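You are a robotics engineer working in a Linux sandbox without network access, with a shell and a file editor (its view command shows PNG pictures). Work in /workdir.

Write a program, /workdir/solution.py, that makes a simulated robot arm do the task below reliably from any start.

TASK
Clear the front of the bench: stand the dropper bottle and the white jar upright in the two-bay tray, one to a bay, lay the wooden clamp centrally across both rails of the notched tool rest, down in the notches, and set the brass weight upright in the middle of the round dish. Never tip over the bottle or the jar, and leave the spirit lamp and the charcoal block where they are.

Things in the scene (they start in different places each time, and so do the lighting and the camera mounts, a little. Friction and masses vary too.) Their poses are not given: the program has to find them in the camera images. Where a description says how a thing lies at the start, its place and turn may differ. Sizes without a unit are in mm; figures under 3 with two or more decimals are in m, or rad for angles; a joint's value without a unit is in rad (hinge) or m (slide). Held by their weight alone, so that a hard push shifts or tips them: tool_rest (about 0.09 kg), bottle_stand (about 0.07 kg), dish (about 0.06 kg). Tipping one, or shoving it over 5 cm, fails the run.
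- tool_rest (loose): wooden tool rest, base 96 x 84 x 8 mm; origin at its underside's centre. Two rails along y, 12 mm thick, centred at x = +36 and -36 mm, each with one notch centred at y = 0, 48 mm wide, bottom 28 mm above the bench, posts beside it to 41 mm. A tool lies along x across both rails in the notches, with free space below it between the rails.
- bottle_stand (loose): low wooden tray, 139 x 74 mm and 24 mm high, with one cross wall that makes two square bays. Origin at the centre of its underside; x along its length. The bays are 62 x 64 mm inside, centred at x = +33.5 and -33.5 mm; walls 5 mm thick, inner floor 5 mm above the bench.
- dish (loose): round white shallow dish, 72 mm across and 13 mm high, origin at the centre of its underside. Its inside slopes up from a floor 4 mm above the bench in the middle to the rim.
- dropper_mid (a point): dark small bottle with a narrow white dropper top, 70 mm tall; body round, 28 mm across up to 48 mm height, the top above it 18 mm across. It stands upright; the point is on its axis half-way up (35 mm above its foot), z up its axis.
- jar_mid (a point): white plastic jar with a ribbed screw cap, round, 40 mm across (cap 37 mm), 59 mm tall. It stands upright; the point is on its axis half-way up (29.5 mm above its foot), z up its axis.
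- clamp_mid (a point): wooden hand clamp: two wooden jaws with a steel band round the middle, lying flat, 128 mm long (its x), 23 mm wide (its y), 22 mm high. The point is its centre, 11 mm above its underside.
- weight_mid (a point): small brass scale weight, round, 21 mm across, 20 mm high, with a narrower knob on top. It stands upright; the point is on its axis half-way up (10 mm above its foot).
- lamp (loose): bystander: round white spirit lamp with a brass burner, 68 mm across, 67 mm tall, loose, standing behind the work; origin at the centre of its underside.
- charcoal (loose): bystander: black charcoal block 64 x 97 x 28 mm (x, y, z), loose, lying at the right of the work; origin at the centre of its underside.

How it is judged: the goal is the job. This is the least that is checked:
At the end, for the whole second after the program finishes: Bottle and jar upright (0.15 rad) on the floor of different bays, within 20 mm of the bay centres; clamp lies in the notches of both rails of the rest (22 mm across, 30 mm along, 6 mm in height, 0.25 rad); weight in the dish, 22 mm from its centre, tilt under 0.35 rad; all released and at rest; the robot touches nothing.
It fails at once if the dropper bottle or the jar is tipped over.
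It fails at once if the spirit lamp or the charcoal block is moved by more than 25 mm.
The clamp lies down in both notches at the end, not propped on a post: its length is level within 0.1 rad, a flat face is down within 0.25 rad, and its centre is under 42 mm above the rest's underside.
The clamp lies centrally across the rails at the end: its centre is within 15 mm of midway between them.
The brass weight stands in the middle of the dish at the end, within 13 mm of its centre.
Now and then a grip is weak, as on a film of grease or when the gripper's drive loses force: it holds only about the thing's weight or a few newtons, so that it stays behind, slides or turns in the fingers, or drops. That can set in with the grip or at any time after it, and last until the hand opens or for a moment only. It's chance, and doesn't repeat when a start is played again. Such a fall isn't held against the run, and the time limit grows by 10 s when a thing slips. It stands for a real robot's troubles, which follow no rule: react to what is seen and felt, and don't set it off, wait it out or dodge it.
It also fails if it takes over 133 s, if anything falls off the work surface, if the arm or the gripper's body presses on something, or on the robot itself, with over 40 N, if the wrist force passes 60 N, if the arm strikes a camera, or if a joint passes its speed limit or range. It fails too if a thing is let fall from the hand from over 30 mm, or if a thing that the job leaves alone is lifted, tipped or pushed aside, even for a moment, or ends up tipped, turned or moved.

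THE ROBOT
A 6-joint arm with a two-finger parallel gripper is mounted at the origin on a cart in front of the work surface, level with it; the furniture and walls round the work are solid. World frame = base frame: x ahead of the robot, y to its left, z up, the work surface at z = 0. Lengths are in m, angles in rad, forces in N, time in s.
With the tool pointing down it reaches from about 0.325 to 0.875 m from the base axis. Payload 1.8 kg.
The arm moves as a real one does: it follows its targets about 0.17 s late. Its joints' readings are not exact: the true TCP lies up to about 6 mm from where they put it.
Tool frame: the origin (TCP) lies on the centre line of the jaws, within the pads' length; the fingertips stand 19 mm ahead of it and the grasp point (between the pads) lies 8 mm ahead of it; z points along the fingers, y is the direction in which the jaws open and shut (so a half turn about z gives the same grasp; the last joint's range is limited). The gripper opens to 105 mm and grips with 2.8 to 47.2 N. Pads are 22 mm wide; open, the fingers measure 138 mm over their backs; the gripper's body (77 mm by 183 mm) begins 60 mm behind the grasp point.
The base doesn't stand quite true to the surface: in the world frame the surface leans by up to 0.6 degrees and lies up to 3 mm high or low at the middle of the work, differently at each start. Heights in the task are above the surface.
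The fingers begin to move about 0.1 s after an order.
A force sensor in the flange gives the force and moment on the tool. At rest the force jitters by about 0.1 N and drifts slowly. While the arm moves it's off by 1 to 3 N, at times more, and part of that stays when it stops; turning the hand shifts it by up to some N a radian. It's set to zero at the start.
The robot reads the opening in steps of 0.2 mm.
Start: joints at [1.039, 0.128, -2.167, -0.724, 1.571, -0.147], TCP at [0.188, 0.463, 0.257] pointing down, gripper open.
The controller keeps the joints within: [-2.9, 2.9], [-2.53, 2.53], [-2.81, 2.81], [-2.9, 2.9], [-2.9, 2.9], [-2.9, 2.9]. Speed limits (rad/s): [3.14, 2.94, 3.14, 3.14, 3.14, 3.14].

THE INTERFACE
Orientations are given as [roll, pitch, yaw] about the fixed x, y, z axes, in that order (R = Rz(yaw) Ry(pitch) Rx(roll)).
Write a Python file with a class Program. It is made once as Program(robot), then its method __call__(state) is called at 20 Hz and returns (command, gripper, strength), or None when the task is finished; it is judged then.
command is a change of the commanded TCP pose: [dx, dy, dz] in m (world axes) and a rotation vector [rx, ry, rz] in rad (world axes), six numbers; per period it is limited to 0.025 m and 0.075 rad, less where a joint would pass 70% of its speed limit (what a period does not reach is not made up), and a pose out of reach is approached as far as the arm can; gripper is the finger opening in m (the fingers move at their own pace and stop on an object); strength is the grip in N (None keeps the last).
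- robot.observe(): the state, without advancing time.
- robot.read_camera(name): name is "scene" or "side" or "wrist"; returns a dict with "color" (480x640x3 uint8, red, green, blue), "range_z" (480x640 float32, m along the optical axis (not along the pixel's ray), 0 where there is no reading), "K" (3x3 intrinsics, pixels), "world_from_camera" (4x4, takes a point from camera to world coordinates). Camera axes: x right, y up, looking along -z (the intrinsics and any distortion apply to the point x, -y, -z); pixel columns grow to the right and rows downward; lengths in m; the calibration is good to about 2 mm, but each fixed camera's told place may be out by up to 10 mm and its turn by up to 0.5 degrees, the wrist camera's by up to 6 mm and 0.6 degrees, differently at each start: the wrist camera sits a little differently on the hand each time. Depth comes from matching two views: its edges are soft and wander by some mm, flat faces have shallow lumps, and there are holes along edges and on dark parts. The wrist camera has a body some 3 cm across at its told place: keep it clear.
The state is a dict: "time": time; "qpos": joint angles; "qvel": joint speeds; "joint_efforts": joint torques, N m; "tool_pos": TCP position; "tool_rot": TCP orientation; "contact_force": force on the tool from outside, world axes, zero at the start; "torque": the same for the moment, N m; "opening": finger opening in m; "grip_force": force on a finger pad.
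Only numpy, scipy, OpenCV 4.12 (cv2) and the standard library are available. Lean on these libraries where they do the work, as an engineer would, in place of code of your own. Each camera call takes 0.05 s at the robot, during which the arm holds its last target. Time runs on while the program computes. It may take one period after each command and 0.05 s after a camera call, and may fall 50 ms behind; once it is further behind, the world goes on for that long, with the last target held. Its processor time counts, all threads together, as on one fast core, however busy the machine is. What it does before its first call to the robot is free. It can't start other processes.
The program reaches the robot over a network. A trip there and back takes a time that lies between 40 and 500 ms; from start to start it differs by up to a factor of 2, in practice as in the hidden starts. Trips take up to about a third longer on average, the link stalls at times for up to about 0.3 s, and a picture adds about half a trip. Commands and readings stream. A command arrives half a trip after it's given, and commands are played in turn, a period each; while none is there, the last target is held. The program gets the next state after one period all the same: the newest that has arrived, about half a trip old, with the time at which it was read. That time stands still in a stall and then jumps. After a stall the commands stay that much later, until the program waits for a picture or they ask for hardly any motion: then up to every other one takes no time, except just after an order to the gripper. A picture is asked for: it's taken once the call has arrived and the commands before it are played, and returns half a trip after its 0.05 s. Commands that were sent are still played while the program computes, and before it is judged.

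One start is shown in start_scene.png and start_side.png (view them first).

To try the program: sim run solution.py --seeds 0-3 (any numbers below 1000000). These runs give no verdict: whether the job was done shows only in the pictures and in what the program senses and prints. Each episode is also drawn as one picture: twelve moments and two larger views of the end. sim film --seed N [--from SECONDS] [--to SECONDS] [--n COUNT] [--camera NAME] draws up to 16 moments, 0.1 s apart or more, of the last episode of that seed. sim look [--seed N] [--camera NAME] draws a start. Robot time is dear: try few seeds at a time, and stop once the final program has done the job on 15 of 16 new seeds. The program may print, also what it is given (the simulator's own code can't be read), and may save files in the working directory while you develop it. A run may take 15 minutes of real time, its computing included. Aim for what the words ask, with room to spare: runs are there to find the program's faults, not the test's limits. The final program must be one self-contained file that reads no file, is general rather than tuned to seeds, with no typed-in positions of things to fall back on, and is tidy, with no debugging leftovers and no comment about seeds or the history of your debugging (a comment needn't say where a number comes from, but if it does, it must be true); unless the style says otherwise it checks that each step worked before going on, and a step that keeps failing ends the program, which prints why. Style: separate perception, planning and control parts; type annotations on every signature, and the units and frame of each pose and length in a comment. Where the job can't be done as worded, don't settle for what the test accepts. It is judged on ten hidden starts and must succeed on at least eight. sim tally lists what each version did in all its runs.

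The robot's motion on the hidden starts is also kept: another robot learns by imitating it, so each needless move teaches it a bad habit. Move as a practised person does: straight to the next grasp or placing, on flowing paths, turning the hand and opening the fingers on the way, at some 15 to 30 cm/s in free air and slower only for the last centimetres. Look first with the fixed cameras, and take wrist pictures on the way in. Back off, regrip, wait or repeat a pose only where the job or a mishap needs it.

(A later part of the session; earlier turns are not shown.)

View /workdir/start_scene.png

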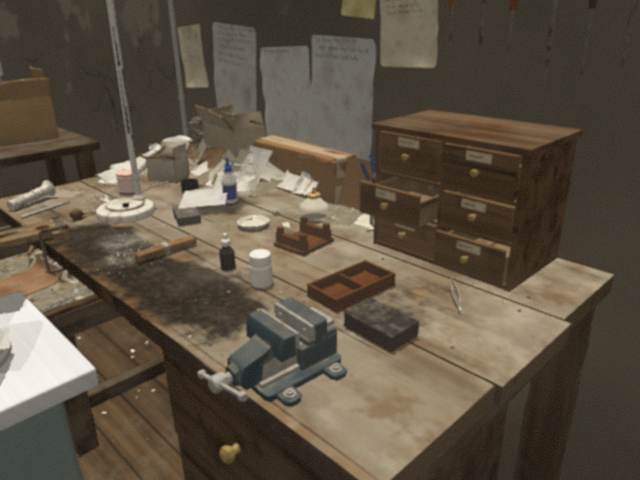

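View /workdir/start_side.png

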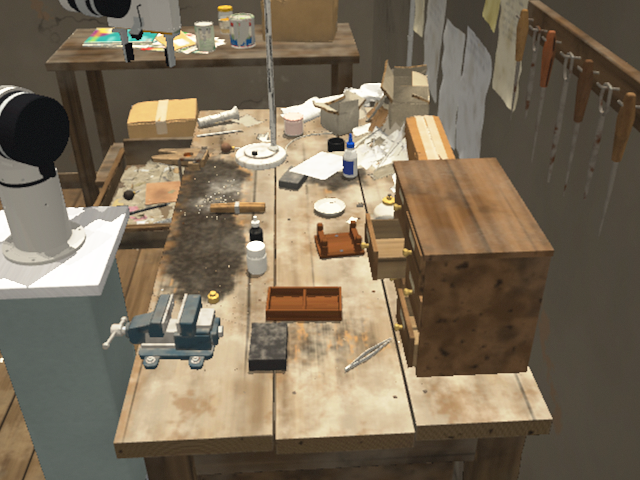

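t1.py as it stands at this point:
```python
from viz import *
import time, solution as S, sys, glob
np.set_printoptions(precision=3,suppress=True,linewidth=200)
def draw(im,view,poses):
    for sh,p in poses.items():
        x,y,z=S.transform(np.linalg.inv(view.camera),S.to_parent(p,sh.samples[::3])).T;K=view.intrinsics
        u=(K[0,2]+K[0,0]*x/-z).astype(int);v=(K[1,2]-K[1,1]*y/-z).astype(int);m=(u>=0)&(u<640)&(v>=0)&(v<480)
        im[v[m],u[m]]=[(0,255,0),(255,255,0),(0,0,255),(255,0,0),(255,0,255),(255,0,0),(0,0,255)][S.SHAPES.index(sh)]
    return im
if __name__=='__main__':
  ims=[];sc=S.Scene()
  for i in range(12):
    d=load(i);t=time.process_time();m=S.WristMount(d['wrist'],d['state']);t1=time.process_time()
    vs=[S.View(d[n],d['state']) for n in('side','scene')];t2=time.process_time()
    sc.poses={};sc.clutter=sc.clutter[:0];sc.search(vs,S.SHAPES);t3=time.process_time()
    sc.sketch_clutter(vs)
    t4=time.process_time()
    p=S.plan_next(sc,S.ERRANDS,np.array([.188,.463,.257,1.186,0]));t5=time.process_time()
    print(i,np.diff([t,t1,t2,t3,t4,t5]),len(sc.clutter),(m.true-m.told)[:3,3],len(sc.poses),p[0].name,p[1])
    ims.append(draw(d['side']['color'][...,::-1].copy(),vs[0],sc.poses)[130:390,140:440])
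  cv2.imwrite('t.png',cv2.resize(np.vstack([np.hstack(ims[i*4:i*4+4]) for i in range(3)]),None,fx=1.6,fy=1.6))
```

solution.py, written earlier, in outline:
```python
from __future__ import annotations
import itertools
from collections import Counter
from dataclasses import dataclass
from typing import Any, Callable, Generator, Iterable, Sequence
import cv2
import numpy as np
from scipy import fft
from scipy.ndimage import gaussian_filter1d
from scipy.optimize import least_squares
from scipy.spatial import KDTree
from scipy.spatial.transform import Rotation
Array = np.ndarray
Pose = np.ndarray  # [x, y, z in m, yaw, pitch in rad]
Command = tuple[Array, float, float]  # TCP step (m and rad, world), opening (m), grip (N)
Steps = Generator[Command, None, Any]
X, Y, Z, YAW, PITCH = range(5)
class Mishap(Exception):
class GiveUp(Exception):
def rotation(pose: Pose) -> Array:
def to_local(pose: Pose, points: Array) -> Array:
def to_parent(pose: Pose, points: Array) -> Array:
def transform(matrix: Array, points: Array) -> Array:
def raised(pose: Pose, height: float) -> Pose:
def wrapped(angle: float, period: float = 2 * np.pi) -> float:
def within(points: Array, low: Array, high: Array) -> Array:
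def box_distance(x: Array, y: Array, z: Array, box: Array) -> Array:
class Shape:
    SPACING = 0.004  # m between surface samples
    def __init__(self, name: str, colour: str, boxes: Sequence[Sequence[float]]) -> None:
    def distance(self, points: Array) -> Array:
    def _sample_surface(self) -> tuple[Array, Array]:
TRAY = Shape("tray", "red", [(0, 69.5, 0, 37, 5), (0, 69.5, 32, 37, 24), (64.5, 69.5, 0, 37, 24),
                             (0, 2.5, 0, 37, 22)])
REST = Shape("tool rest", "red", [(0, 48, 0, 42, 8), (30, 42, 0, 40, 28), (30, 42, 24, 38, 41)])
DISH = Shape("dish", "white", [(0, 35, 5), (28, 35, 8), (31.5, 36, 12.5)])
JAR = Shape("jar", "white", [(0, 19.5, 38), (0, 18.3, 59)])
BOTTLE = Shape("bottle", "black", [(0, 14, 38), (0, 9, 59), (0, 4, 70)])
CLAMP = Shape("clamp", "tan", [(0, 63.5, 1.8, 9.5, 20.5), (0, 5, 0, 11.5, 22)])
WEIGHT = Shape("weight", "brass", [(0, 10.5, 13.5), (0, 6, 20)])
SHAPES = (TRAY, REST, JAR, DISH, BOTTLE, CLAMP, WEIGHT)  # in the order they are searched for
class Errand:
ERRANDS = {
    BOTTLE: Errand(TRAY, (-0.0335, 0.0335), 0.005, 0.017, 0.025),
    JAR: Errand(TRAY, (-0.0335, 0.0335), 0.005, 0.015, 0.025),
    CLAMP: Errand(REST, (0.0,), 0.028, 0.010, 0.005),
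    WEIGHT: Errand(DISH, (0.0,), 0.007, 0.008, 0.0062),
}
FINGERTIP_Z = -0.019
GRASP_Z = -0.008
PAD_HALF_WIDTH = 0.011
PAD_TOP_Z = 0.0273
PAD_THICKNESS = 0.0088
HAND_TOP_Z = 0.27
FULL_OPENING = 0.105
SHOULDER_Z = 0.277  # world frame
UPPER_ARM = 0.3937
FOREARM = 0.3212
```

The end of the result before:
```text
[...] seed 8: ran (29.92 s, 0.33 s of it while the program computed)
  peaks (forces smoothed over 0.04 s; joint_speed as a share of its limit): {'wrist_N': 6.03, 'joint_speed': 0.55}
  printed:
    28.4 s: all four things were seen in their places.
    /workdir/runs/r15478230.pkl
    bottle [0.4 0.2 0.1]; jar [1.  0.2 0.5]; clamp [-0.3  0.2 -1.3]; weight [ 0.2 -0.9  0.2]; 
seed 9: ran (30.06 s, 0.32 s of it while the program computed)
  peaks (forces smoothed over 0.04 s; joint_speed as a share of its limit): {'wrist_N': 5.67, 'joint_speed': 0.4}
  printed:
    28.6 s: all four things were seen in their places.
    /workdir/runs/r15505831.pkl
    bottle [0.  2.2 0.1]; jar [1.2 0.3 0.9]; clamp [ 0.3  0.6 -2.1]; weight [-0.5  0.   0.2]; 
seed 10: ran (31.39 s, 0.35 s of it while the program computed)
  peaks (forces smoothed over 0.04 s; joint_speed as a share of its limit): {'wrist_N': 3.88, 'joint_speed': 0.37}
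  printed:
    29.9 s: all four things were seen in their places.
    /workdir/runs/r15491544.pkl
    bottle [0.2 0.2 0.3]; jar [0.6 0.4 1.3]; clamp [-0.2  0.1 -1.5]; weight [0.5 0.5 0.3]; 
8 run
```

```bash
cd /workdir; cat > a11.py <<'E'
from t1 import *
from solution import *
import re
fs=sys.argv[1:] or sorted(glob.glob('runs/*.pkl'));ims=[]
for f in fs:
    L=pickle.load(open(f,'rb'));T=L['ticks'];t=np.array([s['time'] for s,*_ in T]);P=np.array([s['tool_pos'] for s,*_ in T]);R=np.array([s['tool_rot'] for s,*_ in T]);g=np.array([s['grip_force'] for s,*_ in T]);o=np.array([s['opening'] for s,*_ in T]);oc=np.array([x[2] for x in T])
    a=Posture(np.c_[P,R[:,2],R[:,1]]);lamp=a.clearance(a.elbow,(-.09,.16),LAMP_POINTS)
    held=(oc==0)&(np.convolve(g>9,np.ones(40))[:len(g)]>0)&np.array([ (oc[max(i-14,0):i]==0).all() for i in range(len(g))])
    d=[]
    for l in L['ev']:
        if 'load' in l and 'None' not in l:
            v=[float(x) for x in re.findall(r'-?\d+\.\d*',l)];d.append('%s %.0f %.0f %.2f'%(l.split()[1][0],(v[5]-v[0])*1e3,(v[7]-v[2])*1e3,v[9]-v[4]))
    print(f,'lamp %.3f'%lamp.min(),'mingrip %.1f'%g[held].min(),'pics',len(L['pics']),d)
    k=np.r_[True,np.diff(t)>0];t,P,R,o=t[k],P[k],R[k],o[k];v=np.linalg.norm(np.gradient(P,t,axis=0),axis=1)
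    im=np.full((300,1900,3),255,np.uint8);im[::50]=220
    for i in range(32): im[:,i*45]=220
    for y,c in((v*500,(0,0,255)),(P[:,2]*1000,(255,0,0)),(R[:,2]*60+200,(0,160,0)),(R[:,1]*100+280,(200,0,200)),(o*1000,(0,0,0))): cv2.polylines(im,[np.c_[t*45,299-y].astype(np.int32)],False,c,1,cv2.LINE_AA)
    cv2.polylines(im,[np.c_[1700-P[:,1]*600,460-P[:,0]*600].astype(np.int32)],False,(0,0,0),1,cv2.LINE_AA);ims.append(im)
cv2.imwrite('t.png',np.vstack(ims[:5]))
E
python3 a11.py
```

View /workdir/t.png

```text
runs/r15425668.pkl lamp 0.020 mingrip 14.0 pics 15 ['b -0 -0 0.00', 'w -1 0 0.00', 'j -0 0 0.00', 'c -1 -0 0.00']
runs/r15430400.pkl lamp 0.015 mingrip 15.0 pics 15 ['j -1 0 0.00', 'w -1 0 0.00', 'b -1 0 0.00', 'c -3 1 0.00']
runs/r15437594.pkl lamp 0.021 mingrip 13.7 pics 15 ['w 0 0 0.00', 'b -1 1 0.00', 'j -0 0 0.00', 'c -3 1 0.00']
runs/r15439298.pkl lamp 0.015 mingrip 8.9 pics 15 ['b -1 0 0.00', 'w -1 1 0.00', 'c -2 -1 0.00', 'j -1 1 0.00']
runs/r15467811.pkl lamp 0.018 mingrip 15.0 pics 15 ['j -0 -0 0.00', 'b 1 0 0.00', 'c -2 0 0.00', 'w -0 0 0.00']
runs/r15478230.pkl lamp 0.020 mingrip 15.0 pics 15 ['b -1 -0 0.00', 'j -1 0 0.00', 'c -1 0 0.00', 'w -1 0 0.00']
runs/r15491544.pkl lamp 0.017 mingrip 8.5 pics 15 ['b -1 0 0.00', 'j -0 1 0.00', 'w -1 1 0.00', 'c -1 0 0.00']
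runs/r15505831.pkl lamp 0.020 mingrip 14.0 pics 15 ['c -1 -0 0.00', 'w -0 0 0.00', 'j -1 0 0.00', 'b -1 0 0.00']
```

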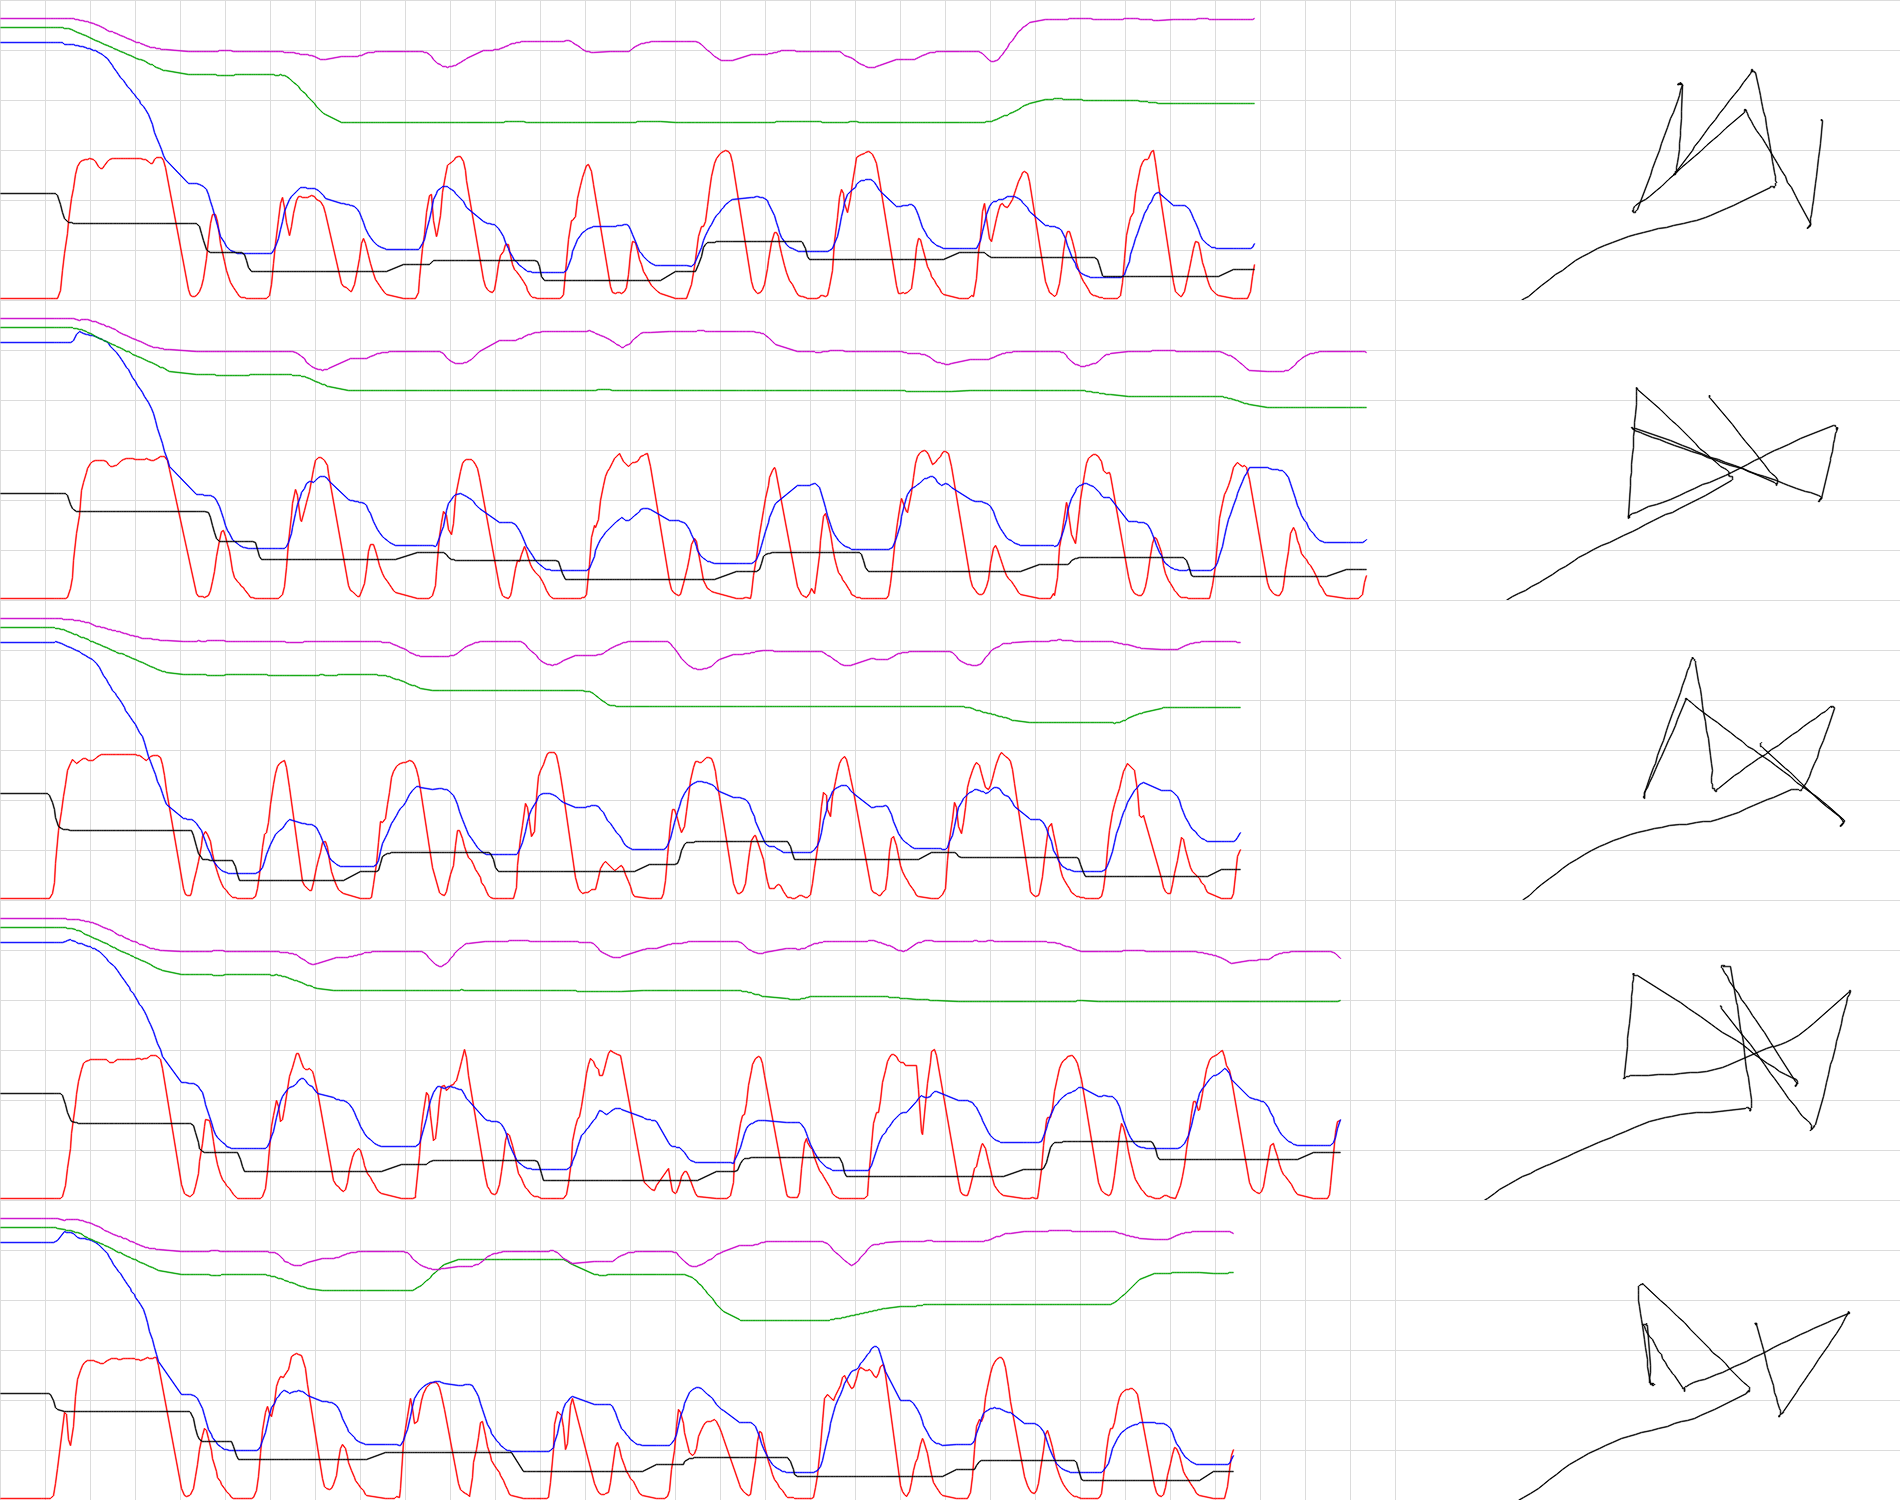

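```bash
cd /workdir; python3 -c "
import pickle,numpy as np
np.set_printoptions(precision=4,suppress=True,linewidth=200)
for f,a,b in (('r15437594',12.7,14.4),('r15439298',14.0,15.8)):
  L=pickle.load(open(f'runs/{f}.pkl','rb'))
  for s,p,o,bz in L['ticks']:
    if a<s['time']<b: print('%.2f'%s['time'],p,s['tool_pos'])
  print('\n'.join(L['ev'][8:26]))
"
```

```text
12.79 [ 0.6653  0.0088  0.0904  0.1175 -0.3612] [0.6606 0.0073 0.0918]
12.86 [ 0.6655  0.009   0.0897  0.1063 -0.3599] [0.6623 0.0076 0.0916]
12.91 [ 0.6658  0.0094  0.088   0.0806 -0.3567] [0.6631 0.0078 0.0916]
12.95 [ 0.6662  0.0099  0.0859  0.0487 -0.3521] [0.6636 0.008  0.0917]
13.01 [ 0.6667  0.0105  0.0833  0.0098 -0.345 ] [0.6642 0.0081 0.0919]
13.05 [ 0.6672  0.0112  0.0802 -0.0337 -0.3345] [0.6646 0.0083 0.0922]
13.11 [ 0.6677  0.0118  0.0768 -0.071  -0.3216] [0.6653 0.0085 0.0927]
13.15 [ 0.6681  0.0123  0.0733 -0.099  -0.3065] [0.6659 0.0086 0.0931]
13.19 [ 0.6683  0.0125  0.0694 -0.115  -0.2891] [0.6665 0.0088 0.0935]
13.24 [ 0.6683  0.0126  0.0656 -0.1209 -0.2725] [0.6674 0.0092 0.0937]
13.30 [ 0.6684  0.0127  0.0622 -0.1225 -0.2588] [0.6681 0.0097 0.0922]
13.35 [ 0.6684  0.0127  0.0592 -0.1229 -0.2482] [0.6685 0.0104 0.0896]
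13.40 [ 0.6684  0.0127  0.0566 -0.123  -0.2401] [0.6688 0.0111 0.0864]
13.46 [ 0.6684  0.0127  0.0543 -0.123  -0.2343] [0.6691 0.012  0.0821]
13.51 [ 0.6684  0.0127  0.0523 -0.123  -0.23  ] [0.6694 0.0127 0.0785]
13.56 [ 0.6684  0.0127  0.0506 -0.123  -0.2269] [0.6697 0.013  0.0751]
13.60 [ 0.6684  0.0127  0.0496 -0.123  -0.225 ] [0.67   0.0132 0.0726]
13.66 [ 0.6684  0.0127  0.0488 -0.123  -0.2237] [0.6702 0.0132 0.0692]
13.70 [ 0.6684  0.0127  0.048  -0.123  -0.2224] [0.6703 0.0131 0.0668]
13.76 [ 0.6684  0.0127  0.048  -0.123  -0.2224] [0.6703 0.0131 0.0632]
13.80 [ 0.6684  0.0127  0.048  -0.123  -0.2224] [0.67   0.013  0.0604]
13.86 [ 0.6684  0.0127  0.048  -0.123  -0.2224] [0.6695 0.013  0.0566]
13.91 [ 0.6684  0.0127  0.048  -0.123  -0.2224] [0.6691 0.0131 0.0539]
13.96 [ 0.6684  0.0127  0.048  -0.123  -0.2224] [0.6688 0.0131 0.0518]
14.00 [ 0.6684  0.0127  0.048  -0.123  -0.2224] [0.6686 0.0131 0.0505]
14.06 [ 0.6684  0.0127  0.048  -0.123  -0.2224] [0.6685 0.0131 0.0496]
14.11 [ 0.6684  0.0127  0.0494 -0.123  -0.2237] [0.6686 0.0131 0.0493]
   refine dish True [ 0.5897 -0.2194  0.0063  0.      0.    ] d= [-1.1  0.4  0. ] ev 0.69 0.00
7.89 pic 5 [ 0.5886 -0.2199  0.0358  0.4006 -0.2224] bench -0.0053 open 0.0279 grip 0.0 [-1.3 -1.4 -0.3]
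   refine weight True [ 0.5898 -0.2191  0.0173  0.4006  0.    ] d= [0.1 0.3 0. ] ev 0.81 0.00
   cpu 0.061
9.62 pic 6 [ 0.4474 -0.0271  0.11    0.1388 -0.3682] bench -0.0024 open 0.0460 grip 0.0 [-1.9 -1.  -0.4]
   refine bottle True [ 0.4537 -0.0249  0.0345  0.      0.    ] d= [ 4.6  2.  -0.5] ev 0.55 0.00
   refine jar True [0.4422 0.0922 0.0301 0.     0.    ] d= [3.1 4.1 0.6] ev 0.89 0.01
   cpu 0.043
12.74 pic 7 [ 0.665   0.0084  0.0957  0.1388 -0.3636] bench -0.0039 open 0.0271 grip 15.0 [-1.1 -0.8 -0.3]
   load bottle [-0.0012  0.     -0.012   0.      0.2224] (array([-0.0019,  0.    , -0.0115,  0.    ,  0.2224]), '0.55 0.00')
   refine tray True [0.636  0.0179 0.012  2.982  0.    ] d= [1.9 4.8 0. ] ev 0.43 0.00
14.35 pic 8 [ 0.6684  0.0127  0.052  -0.123  -0.2224] bench -0.0040 open 0.0348 grip 0.0 [-2.3 -1.   0.2]
   refine bottle True [ 0.6695  0.0126  0.0407 -0.123   0.    ] d= [0.4 0.  0.4] ev 0.61 0.00
   cpu 0.053
16.26 pic 9 [ 0.4397  0.0926  0.1008 -0.123  -0.3449] bench -0.0017 open 0.0571 grip 0.0 [-2.4 -1.  -0.7]
   refine jar True [0.4417 0.0917 0.0301 0.     0.    ] d= [-0.5 -0.5 -0. ] ev 0.78 0.00
19.32 pic 10 [ 0.6001  0.0236  0.0957 -0.123  -0.3984] bench -0.0035 open 0.0392 grip 15.0 [-2.  -1.  -0.5]
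   load jar [-0.0031  0.     -0.018   0.      0.3222] (array([-0.0036,  0.    , -0.0175,  0.    ,  0.3222]), '0.79 0.00')
14.31 [ 0.641   0.11    0.0731  0.1388 -0.287 ] [0.6415 0.1045 0.0814]
14.33 [ 0.6414  0.11    0.0685  0.1388 -0.2813] [0.6415 0.1052 0.081 ]
14.39 [ 0.6419  0.1099  0.0623  0.1388 -0.2702] [0.6414 0.1065 0.0799]
14.45 [ 0.6424  0.1099  0.0568  0.1388 -0.258 ] [0.6412 0.1076 0.079 ]
14.48 [ 0.6427  0.1098  0.0523  0.1388 -0.2478] [0.6411 0.1081 0.0786]
14.55 [ 0.6429  0.1098  0.0485  0.1388 -0.2399] [0.6412 0.1089 0.078 ]
14.59 [ 0.643   0.1098  0.0453  0.1388 -0.2343] [0.6413 0.1093 0.0773]
14.59 [ 0.6431  0.1098  0.0426  0.1388 -0.2303] [0.6413 0.1093 0.0773]
14.59 [ 0.6431  0.1098  0.0403  0.1388 -0.2275] [0.6413 0.1093 0.0773]
14.59 [ 0.6431  0.1098  0.0384  0.1388 -0.2256] [0.6413 0.1093 0.0773]
14.59 [ 0.6431  0.1098  0.0372  0.1388 -0.2244] [0.6413 0.1093 0.0773]
14.85 [ 0.6431  0.1098  0.0363  0.1388 -0.2237] [0.6422 0.1102 0.0565]
14.91 [ 0.6431  0.1098  0.0355  0.1388 -0.2229] [0.642  0.1102 0.0532]
14.95 [ 0.6431  0.1098  0.0355  0.1388 -0.2229] [0.6421 0.1102 0.0522]
15.01 [ 0.6431  0.1098  0.0355  0.1388 -0.2229] [0.6425 0.1103 0.0521]
15.03 [ 0.6431  0.1098  0.0355  0.1388 -0.2229] [0.6428 0.1103 0.052 ]
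15.09 [ 0.6431  0.1098  0.0355  0.1388 -0.2229] [0.6434 0.1103 0.051 ]
15.14 [ 0.6431  0.1098  0.0355  0.1388 -0.2229] [0.6438 0.1103 0.0492]
15.20 [ 0.6431  0.1098  0.0355  0.1388 -0.2229] [0.6438 0.1103 0.0461]
15.25 [ 0.6431  0.1098  0.0355  0.1388 -0.2229] [0.6436 0.1103 0.0433]
15.30 [ 0.6431  0.1098  0.0355  0.1388 -0.2229] [0.6433 0.1103 0.0407]
15.34 [ 0.6431  0.1098  0.0355  0.1388 -0.2229] [0.6431 0.1103 0.0389]
15.40 [ 0.6431  0.1098  0.0355  0.1388 -0.2229] [0.643  0.1103 0.0373]
15.45 [ 0.6431  0.1098  0.0355  0.1388 -0.2229] [0.643  0.1102 0.0365]
15.50 [ 0.6431  0.1098  0.0369  0.1388 -0.2232] [0.6431 0.1103 0.0362]
   refine dish True [0.6419 0.1102 0.0063 0.     0.    ] d= [-3.3 -4.7  0. ] ev 0.80 0.00
   cpu 0.041
8.78 pic 5 [ 0.6555 -0.0403  0.0536  0.1388 -0.323 ] bench -0.0017 open 0.0350 grip 0.0 [ 2.7 -3.4  1.9]
   refine bottle True [ 0.6564 -0.0395  0.0404  0.1388  0.    ] d= [0.  0.6 0.1] ev 0.58 0.00
   cpu 0.075
10.74 pic 6 [ 0.4606 -0.1622  0.0745  0.1388 -0.22  ] bench 0.0012 open 0.0390 grip 0.0 [ 2.5 -3.7  0.4]
   refine weight True [ 0.4612 -0.1618  0.0101  0.      0.    ] d= [-1.1  0.2 -0.1] ev 0.88 0.00
   refine tool rest True [ 0.6158 -0.2499  0.0205 -0.0426  0.    ] d= [0.6 0.1 0. ] ev 0.59 0.01
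   cpu 0.050
14.22 pic 7 [ 0.6407  0.1101  0.0768  0.1388 -0.2906] bench 0.0001 open 0.0183 grip 14.3 [ 3.  -3.7  1.1]
   load weight [-0.0028  0.     -0.0183  0.      0.2229] (array([-0.0042,  0.    , -0.0176,  0.    ,  0.2229]), '0.81 0.00')
   refine dish True [0.6429 0.1098 0.0063 0.     0.    ] d= [ 1.  -0.5  0. ] ev 0.54 0.00
15.85 pic 8 [ 0.6431  0.1098  0.0369  0.1388 -0.2229] bench -0.0014 open 0.0279 grip 0.0 [ 2.9 -3.3  1.5]
   refine weight True [0.6433 0.11   0.0172 0.1388 0.    ] d= [ 0.3  0.2 -0.1] ev 0.81 0.00
   cpu 0.053
17.42 pic 9 [ 0.4735  0.1249  0.073   0.     -0.295 ] bench 0.0015 open 0.0410 grip 0.0 [ 3.1 -4.   1.2]
   refine clamp True [0.4726 0.1242 0.0107 0.041  0.    ] d= [-2.6 -0.8 -0.3] ev 0.73 0.01
21.25 pic 10 [ 0.6145 -0.2499  0.0986 -0.0426 -0.2227] bench -0.0017 open 0.0227 grip 15.0 [ 3.1 -3.9  0.4]
```

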